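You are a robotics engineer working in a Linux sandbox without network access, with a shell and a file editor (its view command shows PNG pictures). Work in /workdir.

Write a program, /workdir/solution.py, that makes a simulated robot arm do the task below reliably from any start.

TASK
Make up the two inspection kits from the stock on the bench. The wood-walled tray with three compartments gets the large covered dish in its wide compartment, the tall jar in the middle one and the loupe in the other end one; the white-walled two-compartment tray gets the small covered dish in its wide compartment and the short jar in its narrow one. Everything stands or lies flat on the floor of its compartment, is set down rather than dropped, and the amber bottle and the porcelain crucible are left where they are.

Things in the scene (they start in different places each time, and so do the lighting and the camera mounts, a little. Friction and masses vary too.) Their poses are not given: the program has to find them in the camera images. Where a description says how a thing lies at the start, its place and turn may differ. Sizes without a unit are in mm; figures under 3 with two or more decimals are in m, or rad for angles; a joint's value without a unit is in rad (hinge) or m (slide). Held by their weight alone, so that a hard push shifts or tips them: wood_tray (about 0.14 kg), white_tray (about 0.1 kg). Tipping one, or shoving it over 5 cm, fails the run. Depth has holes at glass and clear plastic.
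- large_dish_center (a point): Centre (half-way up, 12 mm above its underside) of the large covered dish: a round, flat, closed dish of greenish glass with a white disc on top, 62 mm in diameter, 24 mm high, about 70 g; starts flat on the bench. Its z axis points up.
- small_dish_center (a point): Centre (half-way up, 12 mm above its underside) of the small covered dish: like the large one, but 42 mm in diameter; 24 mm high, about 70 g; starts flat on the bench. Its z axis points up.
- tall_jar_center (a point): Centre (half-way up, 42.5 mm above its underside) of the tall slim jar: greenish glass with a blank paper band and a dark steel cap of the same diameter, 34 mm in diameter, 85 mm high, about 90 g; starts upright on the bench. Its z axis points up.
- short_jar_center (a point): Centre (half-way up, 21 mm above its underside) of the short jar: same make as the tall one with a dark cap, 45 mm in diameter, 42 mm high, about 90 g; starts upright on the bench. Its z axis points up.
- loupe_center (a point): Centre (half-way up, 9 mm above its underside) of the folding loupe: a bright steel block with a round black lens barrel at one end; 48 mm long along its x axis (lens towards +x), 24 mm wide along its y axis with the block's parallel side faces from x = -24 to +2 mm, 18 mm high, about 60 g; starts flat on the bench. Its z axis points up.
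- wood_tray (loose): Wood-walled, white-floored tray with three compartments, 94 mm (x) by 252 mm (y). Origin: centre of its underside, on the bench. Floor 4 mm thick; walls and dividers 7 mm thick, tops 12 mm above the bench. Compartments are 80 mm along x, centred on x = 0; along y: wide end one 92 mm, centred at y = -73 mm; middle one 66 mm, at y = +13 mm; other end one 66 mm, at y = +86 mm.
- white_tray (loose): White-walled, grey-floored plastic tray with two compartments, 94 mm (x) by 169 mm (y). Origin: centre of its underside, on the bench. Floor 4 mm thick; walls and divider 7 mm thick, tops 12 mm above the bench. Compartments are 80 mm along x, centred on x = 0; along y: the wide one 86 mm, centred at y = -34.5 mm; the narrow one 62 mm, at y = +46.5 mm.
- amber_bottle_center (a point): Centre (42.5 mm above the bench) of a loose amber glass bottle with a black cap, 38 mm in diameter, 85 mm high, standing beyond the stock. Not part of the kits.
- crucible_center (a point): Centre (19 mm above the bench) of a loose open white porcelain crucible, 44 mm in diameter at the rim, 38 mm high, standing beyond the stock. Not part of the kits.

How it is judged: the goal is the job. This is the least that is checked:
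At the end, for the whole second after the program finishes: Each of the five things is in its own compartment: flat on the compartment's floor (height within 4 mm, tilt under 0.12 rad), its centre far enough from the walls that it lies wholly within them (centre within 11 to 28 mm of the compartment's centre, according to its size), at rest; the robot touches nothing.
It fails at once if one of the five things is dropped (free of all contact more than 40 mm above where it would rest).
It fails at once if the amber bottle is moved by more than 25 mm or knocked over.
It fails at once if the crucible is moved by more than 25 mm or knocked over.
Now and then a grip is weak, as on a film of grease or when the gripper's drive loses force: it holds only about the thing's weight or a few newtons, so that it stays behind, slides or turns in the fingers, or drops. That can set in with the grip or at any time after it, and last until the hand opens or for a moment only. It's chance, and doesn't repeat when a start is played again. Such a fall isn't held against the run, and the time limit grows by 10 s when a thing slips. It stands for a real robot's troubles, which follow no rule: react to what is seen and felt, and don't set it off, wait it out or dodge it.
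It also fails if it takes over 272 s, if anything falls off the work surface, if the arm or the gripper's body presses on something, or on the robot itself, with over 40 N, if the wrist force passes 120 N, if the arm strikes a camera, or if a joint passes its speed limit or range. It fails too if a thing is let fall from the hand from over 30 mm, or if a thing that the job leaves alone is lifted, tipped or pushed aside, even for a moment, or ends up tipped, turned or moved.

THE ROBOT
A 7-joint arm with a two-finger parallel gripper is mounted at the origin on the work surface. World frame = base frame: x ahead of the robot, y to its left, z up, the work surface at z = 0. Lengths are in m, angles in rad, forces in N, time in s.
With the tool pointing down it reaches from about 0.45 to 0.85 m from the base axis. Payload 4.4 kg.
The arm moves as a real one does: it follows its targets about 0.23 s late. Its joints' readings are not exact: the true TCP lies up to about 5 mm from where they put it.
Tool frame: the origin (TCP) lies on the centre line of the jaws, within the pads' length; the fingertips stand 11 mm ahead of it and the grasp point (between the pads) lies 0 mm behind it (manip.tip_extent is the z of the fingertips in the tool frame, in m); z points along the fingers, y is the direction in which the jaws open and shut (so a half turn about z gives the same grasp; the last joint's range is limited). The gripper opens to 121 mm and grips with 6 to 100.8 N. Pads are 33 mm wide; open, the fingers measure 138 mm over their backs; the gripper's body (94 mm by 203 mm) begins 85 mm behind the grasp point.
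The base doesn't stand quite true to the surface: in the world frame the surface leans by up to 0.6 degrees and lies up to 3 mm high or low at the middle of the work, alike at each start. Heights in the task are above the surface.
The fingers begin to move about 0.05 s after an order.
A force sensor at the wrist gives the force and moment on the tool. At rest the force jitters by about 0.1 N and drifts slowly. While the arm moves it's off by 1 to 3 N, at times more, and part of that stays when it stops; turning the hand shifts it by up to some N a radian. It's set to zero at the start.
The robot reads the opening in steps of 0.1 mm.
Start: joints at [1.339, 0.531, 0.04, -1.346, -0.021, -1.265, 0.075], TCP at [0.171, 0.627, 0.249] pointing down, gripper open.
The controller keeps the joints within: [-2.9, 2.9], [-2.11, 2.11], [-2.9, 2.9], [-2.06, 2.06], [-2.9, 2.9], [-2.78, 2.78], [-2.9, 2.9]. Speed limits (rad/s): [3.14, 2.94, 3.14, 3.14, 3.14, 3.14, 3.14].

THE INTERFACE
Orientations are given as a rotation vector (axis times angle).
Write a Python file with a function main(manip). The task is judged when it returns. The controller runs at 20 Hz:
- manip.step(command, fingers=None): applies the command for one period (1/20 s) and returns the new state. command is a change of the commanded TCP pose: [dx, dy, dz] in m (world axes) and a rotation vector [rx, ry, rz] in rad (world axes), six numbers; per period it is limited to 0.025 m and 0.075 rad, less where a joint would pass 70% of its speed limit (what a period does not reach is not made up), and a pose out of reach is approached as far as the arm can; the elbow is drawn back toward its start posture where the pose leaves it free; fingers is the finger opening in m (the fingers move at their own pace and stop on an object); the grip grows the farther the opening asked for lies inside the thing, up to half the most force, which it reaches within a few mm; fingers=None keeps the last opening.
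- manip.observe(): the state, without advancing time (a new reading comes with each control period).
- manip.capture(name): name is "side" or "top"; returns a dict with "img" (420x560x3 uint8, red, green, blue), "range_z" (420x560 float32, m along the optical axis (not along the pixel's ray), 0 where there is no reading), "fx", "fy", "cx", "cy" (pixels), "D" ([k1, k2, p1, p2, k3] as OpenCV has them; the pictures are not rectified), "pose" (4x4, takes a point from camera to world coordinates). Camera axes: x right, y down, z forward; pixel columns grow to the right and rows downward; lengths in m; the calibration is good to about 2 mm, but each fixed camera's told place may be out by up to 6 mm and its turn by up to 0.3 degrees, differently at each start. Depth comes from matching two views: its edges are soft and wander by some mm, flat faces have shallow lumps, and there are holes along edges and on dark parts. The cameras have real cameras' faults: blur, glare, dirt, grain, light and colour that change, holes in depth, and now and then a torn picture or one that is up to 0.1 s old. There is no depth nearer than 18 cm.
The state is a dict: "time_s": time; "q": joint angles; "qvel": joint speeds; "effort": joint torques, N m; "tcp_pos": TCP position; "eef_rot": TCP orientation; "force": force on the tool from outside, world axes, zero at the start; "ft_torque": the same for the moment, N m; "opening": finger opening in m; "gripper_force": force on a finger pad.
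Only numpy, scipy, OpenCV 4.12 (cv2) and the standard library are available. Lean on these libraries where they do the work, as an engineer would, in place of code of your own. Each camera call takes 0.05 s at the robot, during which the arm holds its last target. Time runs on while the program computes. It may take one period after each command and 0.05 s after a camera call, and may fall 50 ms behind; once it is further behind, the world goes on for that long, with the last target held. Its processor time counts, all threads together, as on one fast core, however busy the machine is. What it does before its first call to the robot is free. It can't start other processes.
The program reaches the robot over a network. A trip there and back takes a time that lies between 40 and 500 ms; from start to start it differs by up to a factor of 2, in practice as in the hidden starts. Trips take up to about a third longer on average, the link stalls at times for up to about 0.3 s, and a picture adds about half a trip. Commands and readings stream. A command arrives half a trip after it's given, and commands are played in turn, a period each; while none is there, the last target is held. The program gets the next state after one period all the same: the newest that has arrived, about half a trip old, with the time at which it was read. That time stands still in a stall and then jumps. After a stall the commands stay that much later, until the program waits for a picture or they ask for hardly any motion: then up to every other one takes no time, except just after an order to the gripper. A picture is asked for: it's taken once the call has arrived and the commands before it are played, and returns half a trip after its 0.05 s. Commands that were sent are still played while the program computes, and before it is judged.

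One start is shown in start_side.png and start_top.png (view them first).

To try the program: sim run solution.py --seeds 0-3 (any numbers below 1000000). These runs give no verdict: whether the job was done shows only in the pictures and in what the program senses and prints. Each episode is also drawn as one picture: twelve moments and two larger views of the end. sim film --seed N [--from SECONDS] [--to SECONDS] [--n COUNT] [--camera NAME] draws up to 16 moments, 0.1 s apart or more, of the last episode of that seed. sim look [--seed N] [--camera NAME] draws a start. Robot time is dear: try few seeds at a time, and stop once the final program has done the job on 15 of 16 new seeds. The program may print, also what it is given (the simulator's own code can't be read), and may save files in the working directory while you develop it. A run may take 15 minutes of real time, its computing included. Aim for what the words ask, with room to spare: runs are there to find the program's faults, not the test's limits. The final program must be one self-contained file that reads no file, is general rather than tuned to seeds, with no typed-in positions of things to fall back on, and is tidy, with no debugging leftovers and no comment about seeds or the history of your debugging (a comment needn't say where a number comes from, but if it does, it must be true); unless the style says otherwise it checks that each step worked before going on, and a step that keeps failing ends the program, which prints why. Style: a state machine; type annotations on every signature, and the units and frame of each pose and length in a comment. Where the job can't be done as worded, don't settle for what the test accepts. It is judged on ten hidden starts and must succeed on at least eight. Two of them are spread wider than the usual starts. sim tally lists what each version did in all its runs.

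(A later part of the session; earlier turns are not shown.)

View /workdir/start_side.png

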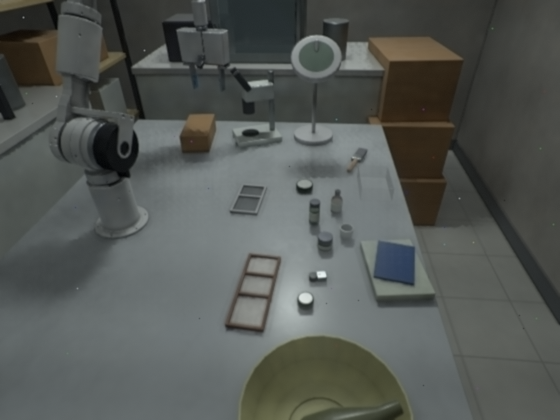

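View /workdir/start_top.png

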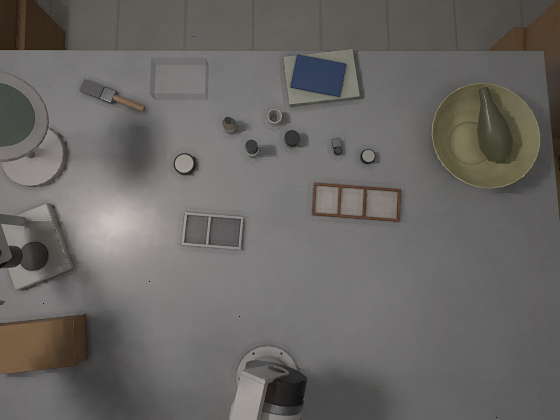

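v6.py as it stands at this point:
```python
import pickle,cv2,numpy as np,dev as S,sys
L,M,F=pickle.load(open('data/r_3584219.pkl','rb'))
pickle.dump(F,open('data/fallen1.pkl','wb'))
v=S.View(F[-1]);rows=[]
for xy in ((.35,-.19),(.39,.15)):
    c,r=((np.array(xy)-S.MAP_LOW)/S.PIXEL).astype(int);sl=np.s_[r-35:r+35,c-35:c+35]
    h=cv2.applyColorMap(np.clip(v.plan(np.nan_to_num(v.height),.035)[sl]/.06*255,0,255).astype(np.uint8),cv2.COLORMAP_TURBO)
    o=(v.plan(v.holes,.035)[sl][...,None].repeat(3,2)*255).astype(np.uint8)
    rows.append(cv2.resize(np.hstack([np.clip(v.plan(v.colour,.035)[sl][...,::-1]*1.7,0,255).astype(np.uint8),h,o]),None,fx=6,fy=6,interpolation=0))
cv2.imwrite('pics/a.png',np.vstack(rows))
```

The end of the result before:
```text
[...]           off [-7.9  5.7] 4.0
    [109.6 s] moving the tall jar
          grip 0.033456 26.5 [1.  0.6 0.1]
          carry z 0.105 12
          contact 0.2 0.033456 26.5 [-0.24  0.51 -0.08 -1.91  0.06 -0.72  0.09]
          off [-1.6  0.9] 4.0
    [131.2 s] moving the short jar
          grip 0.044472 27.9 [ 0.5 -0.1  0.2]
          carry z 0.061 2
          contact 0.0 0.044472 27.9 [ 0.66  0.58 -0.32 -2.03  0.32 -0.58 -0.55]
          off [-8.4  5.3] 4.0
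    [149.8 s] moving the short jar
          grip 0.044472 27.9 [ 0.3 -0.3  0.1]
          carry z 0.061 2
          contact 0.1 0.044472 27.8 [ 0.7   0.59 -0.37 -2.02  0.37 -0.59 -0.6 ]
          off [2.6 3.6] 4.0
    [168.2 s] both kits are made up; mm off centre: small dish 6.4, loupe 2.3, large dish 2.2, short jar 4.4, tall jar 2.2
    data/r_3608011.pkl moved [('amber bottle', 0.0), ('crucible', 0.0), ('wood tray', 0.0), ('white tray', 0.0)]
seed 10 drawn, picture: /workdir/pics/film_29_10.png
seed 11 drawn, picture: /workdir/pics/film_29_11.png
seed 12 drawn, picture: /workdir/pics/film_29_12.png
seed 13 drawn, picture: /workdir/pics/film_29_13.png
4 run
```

```bash
cd /workdir; sed -n '/^seed 12: ran/,$p' o.txt | grep "update\|cal \[\|(\[\|off\|moving"; cat > v7.py <<'E'
import pickle,cv2,numpy as np,dev as S,sys,tp
rows=[]
for f,sel in (('data/r_3608011.pkl',(0,-4,-3,-2,-1)),('data/r_3460459.pkl',(0,-1)),('data/r_3334919.pkl',(-1,)),('data/r_3633356.pkl',(-1,))):
    L,M,F=pickle.load(open(f,'rb'))
    for i in sel: rows.append(tp.row(S.read_scene(S.View(F[i]),None)))
cv2.imwrite('pics/a.png',np.vstack(rows))
E
python3 v7.py
```

View /workdir/pics/a.png

```text
          update -1.6 sd 5.1
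    [ 21.4 s] moving the small dish
          ([0.678, -0.105, 0.02, 0.873, 0.0], 0.014, 0.014) ([0.511, 0.091, 0.024, -0.16, 0.0], 0.005, 0.005)
          off [ 2.5 -2.4] 4.0
          update 2.8 sd 5.1
          update -0.5 sd 3.4
          update -1.0 sd 1.3
          cal [-3.7  0.2 -0.1  2.   0.1  0.1] [-1.9 -0.7 -2.5]
    [ 48.3 s] moving the loupe
          ([0.577, -0.099, 0.016, 0.649, 0.0], 0.014, 0.014) ([0.439, -0.05, 0.02, -0.129, 0.0], 0.005, 0.005)
          off [-0.9  0.8] 4.0
          update -0.9 sd 1.6
          update 0.5 sd 1.8
          update -0.4 sd 0.9
          cal [-3.7  0.1 -0.3  1.6  1.8  1.2] [-2.   0.2 -2.4]
    [ 70.8 s] moving the large dish
          ([0.711, 0.103, 0.021, 0.524, 0.0], 0.014, 0.014) ([0.424, -0.208, 0.025, 0.569, 0.0], 0.005, 0.005)
          off [-3.8  5.1] 4.0
          update -6.2 sd 2.5
          update 0.4 sd 2.8
          update 0.8 sd 1.7
          cal [ 2.7  2.3 -5.8  1.1  7.8  2.5] [-2.  -1.  -3.3]
    [ 98.5 s] moving the short jar
          ([0.618, 0.236, 0.035, 0.524, 0.0], 0.014, 0.014) ([0.524, 0.171, 0.039, 0.538, 0.0], 0.005, 0.005)
          off [0.4 1.8] 4.0
          update -1.0 sd 1.9
          update -1.2 sd 1.5
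          update -0.0 sd 0.8
          cal [ 3.6  3.6 -5.2  1.   8.1  0.9] [-2.  -1.  -3.3]
    [119.7 s] moving the tall jar
          ([0.529, -0.194, 0.078, -0.349, 0.0], 0.014, 0.014) ([0.435, -0.123, 0.082, -0.306, 0.0], 0.005, 0.005)
          off [1.4 2.8] 4.0
          update -2.6 sd 1.4
          update -0.8 sd 1.6
          update 0.1 sd 0.8
          cal [ 2.2  4.3 -5.1  0.4  8.   2.7] [-2.  -1.1 -3.2]
    [141.0 s] both kits are made up; mm off centre: small dish 3.5, loupe 1.2, large dish 6.4, short jar 1.9, tall jar 3.1
          update -2.2 sd 5.1
    [ 20.3 s] moving the small dish
          ([0.614, 0.112, 0.02, 0.873, 0.0], 0.014, 0.014) ([0.411, 0.072, 0.024, -0.202, 0.0], 0.005, 0.005)
          off [ 5.4 -3.5] 4.0
          update 3.8 sd 5.2
          update -2.6 sd 3.5
          update -1.3 sd 1.3
          cal [-5.9  1.8  0.   1.2  0.5  0.5] [-2.  -0.5 -2.4]
    [ 41.5 s] moving the loupe
          ([0.561, 0.215, 0.016, 1.259, 0.0], 0.014, 0.014) ([0.48, -0.112, 0.02, -0.095, 0.0], 0.005, 0.005)
          off [-2.   1.3] 4.0
          update -1.3 sd 1.6
          update 1.8 sd 3.0
          update -0.0 sd 1.3
          cal [-4.6  3.5 -0.6  0.4  0.2  2.3] [-2.  -0.5 -2.4]
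    [ 64.1 s] moving the large dish
          ([0.709, -0.037, 0.021, 0.524, 0.0], 0.014, 0.014) ([0.47, -0.27, 0.025, 0.428, 0.0], 0.005, 0.005)
          off [-1.6  1.3] 4.0
          update -1.9 sd 2.0
          update 1.2 sd 2.3
          update 0.6 sd 1.1
          cal [-3.8  2.2 -2.4  0.3  1.   5. ] [-2.  -1.4 -2.6]
    [ 88.0 s] moving the short jar
          ([0.651, 0.232, 0.035, 0.524, 0.0], 0.014, 0.014) ([0.427, 0.152, 0.039, 0.497, 0.0], 0.005, 0.005)
          off [-7.9  5.7] 4.0
          update -9.3 sd 1.6
          update 2.4 sd 1.8
          update -0.2 sd 1.0
          cal [-4.2 -0.7 -2.3  0.3 -0.4  5.4] [-2.  -1.2 -2.6]
    [109.6 s] moving the tall jar
          ([0.583, -0.276, 0.078, -0.524, 0.0], 0.014, 0.014) ([0.478, -0.185, 0.082, -0.444, 0.0], 0.005, 0.005)
          off [-1.6  0.9] 4.0
          update 0.1 sd 1.5
          update 1.8 sd 1.7
          update 0.1 sd 0.9
          cal [-4.  -2.6 -1.3  0.4  1.7  5.1] [-2.  -1.3 -2.6]
    [131.2 s] moving the short jar
          ([0.42, 0.159, 0.039, 0.698, 0.0], 0.014, 0.014) ([0.427, 0.152, 0.039, 0.671, 0.0], 0.005, 0.005)
          off [-8.4  5.3] 4.0
          update -9.7 sd 1.7
          update 1.3 sd 1.5
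          update -0.1 sd 0.8
          cal [-4.  -2.6 -1.2  0.4  1.7  5.1] [-2.  -1.3 -2.6]
    [149.8 s] moving the short jar
          ([0.42, 0.159, 0.039, 0.698, 0.0], 0.014, 0.014) ([0.427, 0.152, 0.039, 0.671, 0.0], 0.005, 0.005)
          off [2.6 3.6] 4.0
          update -0.2 sd 1.6
          update -4.4 sd 1.5
          update -0.0 sd 0.8
          cal [-3.9 -2.9 -0.9  0.4  1.5  5.1] [-2.  -1.3 -2.6]
    [168.2 s] both kits are made up; mm off centre: small dish 6.4, loupe 2.3, large dish 2.2, short jar 4.4, tall jar 2.2
```

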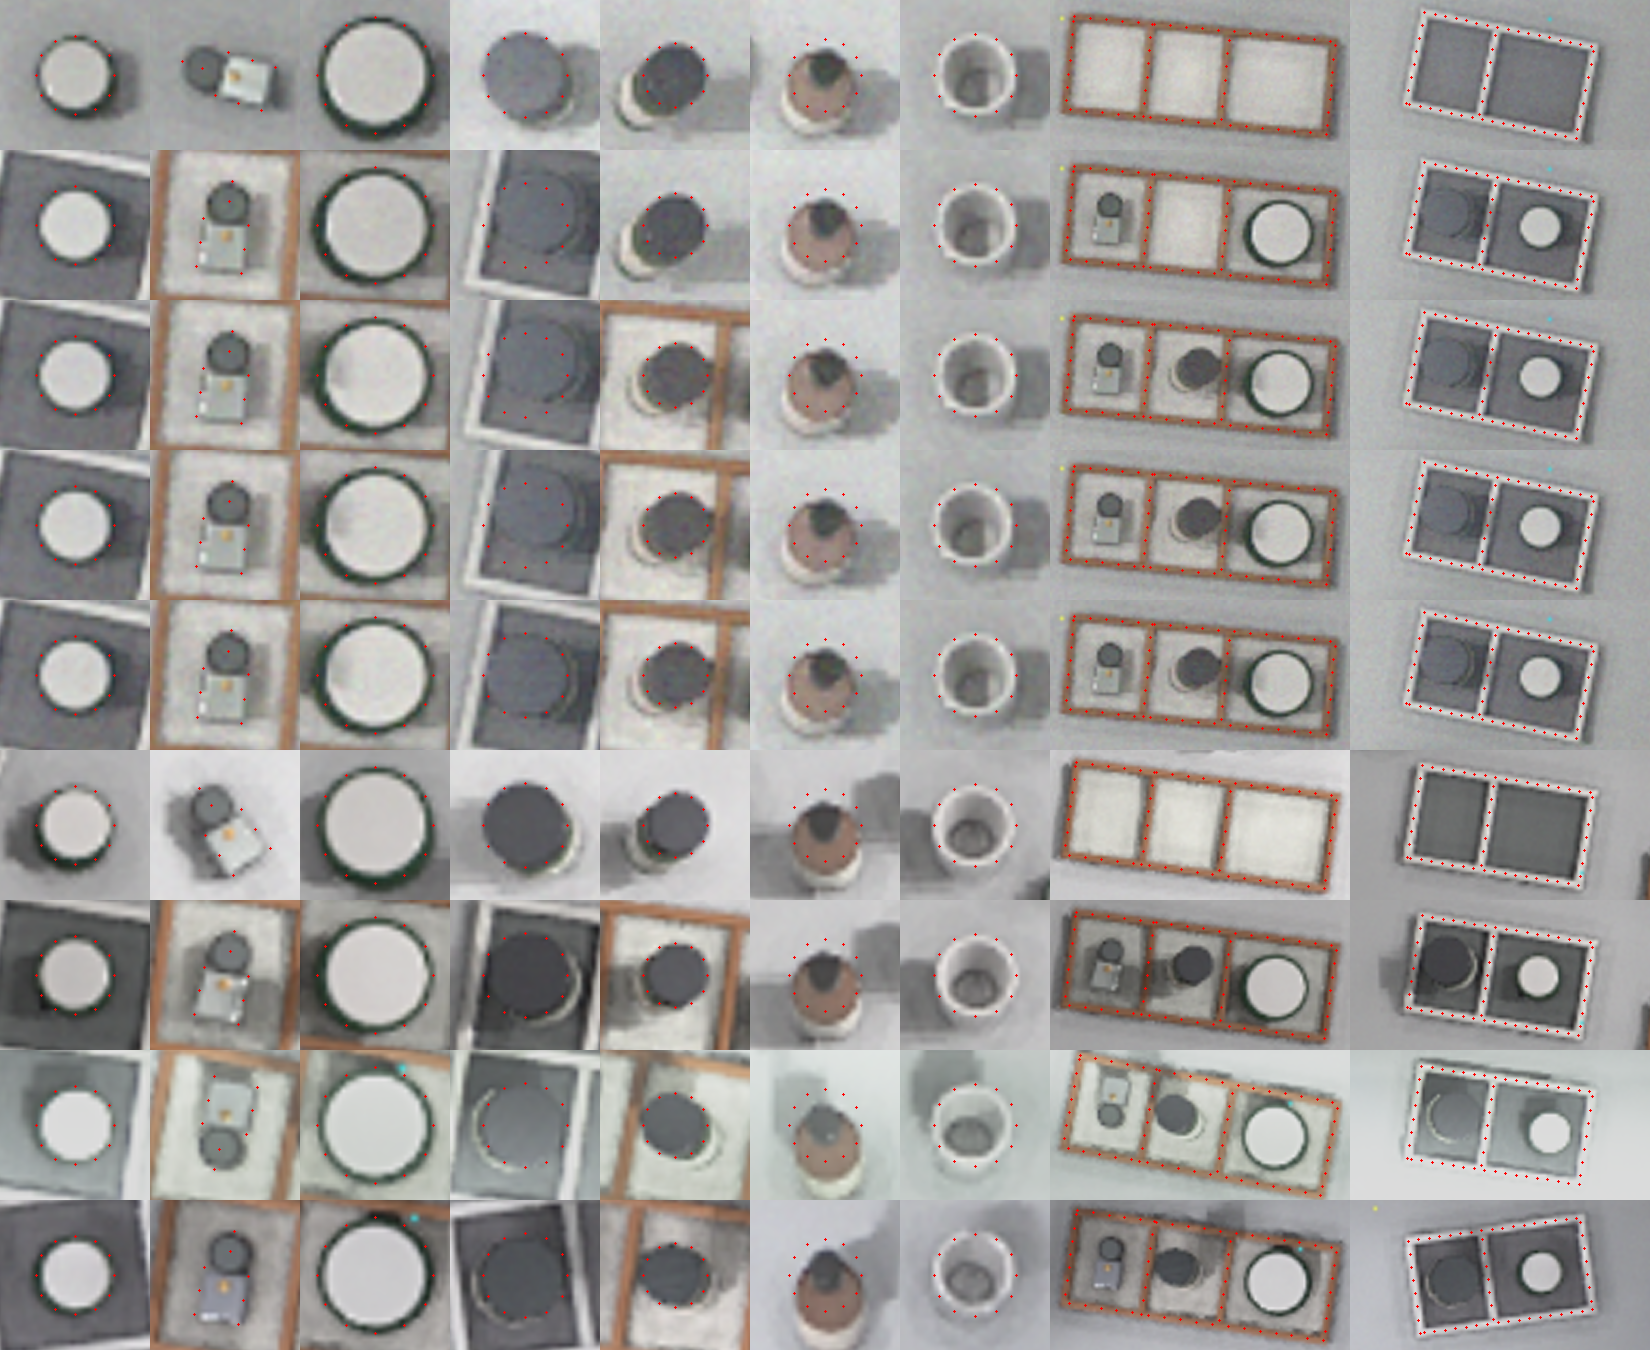

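```bash
cd /workdir; cat > v8.py <<'E'
import pickle,glob,numpy as np,dev as S
R={}
def do(fr,tag):
    v=S.View(fr);sc=S.read_scene(v,None)
    for t in (S.SMALL_DISH,S.LARGE_DISH,S.SHORT_JAR,S.TALL_JAR):
        p=sc.things[t];rad=t.width/2;z=t.height+p.level
        top=v.layer(z-.25*t.height,z+.015,z-.002);near=np.linalg.norm(S.PLAN_XY-p.xy,axis=-1)<rad+.012
        c=np.average(S.PLAN_XY[near],axis=0,weights=top[near])
        u=S.circle(24);h=S.sample(v.plan(np.nan_to_num(v.height),z),c+.55*rad*u);tilt=np.linalg.norm(2*(h@u)/24/(.55*rad))
        g=v.plan(v.grey,z-.006);e=S.edge_strength(g,p.to_map((rad+.003)*u),p.to_map((rad-.002)*u))
        R.setdefault((t.name,tag),[]).append([np.linalg.norm(c-p.xy)*1e3,(h.mean()-z)*1e3,tilt,np.median(e)])
for f in glob.glob('data/g_*'): do(pickle.load(open(f,'rb'))['top'][:3],'bench')
for f in glob.glob('data/r_*'):
    F=pickle.load(open(f,'rb'))[2];do(F[-1],'tray');do(F[0],'bench')
np.set_printoptions(linewidth=200,suppress=True)
for k,v in R.items(): print(k);print(np.array(v).T.round(2))
E
python3 v8.py
```

```text
('small dish', 'bench')
[[ 1.13  1.32  1.65  2.05  0.37  1.02  0.3   0.91  0.64  1.02  0.84  0.61  0.3   1.02  0.61  1.32]
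 [-1.21 -0.57  0.26  2.16 -0.94  0.98 -0.49  0.17  0.02  1.29  0.48  0.16  0.59  0.98  0.16 -0.57]
 [ 0.08  0.08  0.07  0.08  0.07  0.07  0.06  0.14  0.05  0.03  0.11  0.07  0.04  0.07  0.07  0.08]
 [ 1.02  1.34  1.09  1.36  0.85  0.19  1.16  0.64  1.14  0.78  0.93  1.13  0.54  0.19  1.13  1.34]]
('large dish', 'bench')
[[ 1.22  0.6   1.3   0.86  1.39  1.41  1.54  1.16  0.93  0.57  1.15  1.6   1.79  1.41  1.6   0.6 ]
 [ 0.09  0.48  0.38  0.08  0.91  0.3   1.01  0.94  0.62  0.18 -0.47  1.11  1.37  0.3   1.11  0.48]
 [ 0.03  0.04  0.02  0.02  0.08  0.01  0.03  0.05  0.08  0.06  0.03  0.07  0.04  0.01  0.07  0.04]
 [ 1.94  2.08  1.69  2.17  1.62  1.21  1.36  1.49  1.33  1.42  1.22  1.7   1.16  1.21  1.7   2.08]]
('short jar', 'bench')
[[ 1.63  1.83  1.02  1.49  1.05  1.32  1.52  0.23  0.61  0.33  1.25  1.52  0.78  1.32  1.52  1.83]
 [-1.54 -0.75 -0.38  0.29 -1.08 -0.14 -0.34 -1.76  0.96  0.69 -0.4   0.25  0.36 -0.14  0.25 -0.75]
 [ 0.07  0.07  0.03  0.06  0.1   0.05  0.1   0.01  0.02  0.1   0.05  0.07  0.05  0.05  0.07  0.07]
 [ 1.82  2.07  1.82  2.15  1.54  1.85  1.68  1.88  1.94  1.58  1.86  1.67  1.06  1.85  1.67  2.07]]
('tall jar', 'bench')
[[ 1.27  1.87  3.71  2.45  0.9   1.24  2.05  0.74  2.33  3.44  2.43  1.16  1.59  1.24  1.16  1.87]
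 [ 0.2  -1.3  -0.65  0.67 -1.73  0.63 -0.56  0.46 -1.33 -0.68  0.23 -0.63 -0.72  0.63 -0.63 -1.3 ]
 [ 0.02  0.12  0.04  0.03  0.05  0.03  0.09  0.08  0.13  0.11  0.12  0.08  0.03  0.03  0.08  0.12]
 [ 2.18  1.82  1.64  2.09  1.55  2.01  1.68  1.83  2.17  1.79  1.78  1.76  1.43  2.01  1.76  1.82]]
('small dish', 'tray')
[[ 0.52  0.9   0.59  0.93]
 [ 1.2   1.55  1.46  1.61]
 [ 0.05  0.07  0.06  0.05]
 [-0.48 -1.33  0.15 -1.05]]
('large dish', 'tray')
[[0.57 0.83 0.26 0.62]
 [0.36 0.96 0.78 0.73]
 [0.03 0.04 0.03 0.08]
 [1.55 1.33 1.82 2.07]]
('short jar', 'tray')
[[ 1.92  2.77  3.62  1.7 ]
 [-0.1   0.13 -1.68  0.05]
 [ 0.08  0.08  0.08  0.01]
 [ 0.39  1.11  0.67  0.87]]
('tall jar', 'tray')
[[ 2.17  1.67  1.76  0.86]
 [ 1.3  -0.   -0.82 -0.23]
 [ 0.08  0.04  0.06  0.02]
 [ 1.54  2.07  1.77  2.22]]
```

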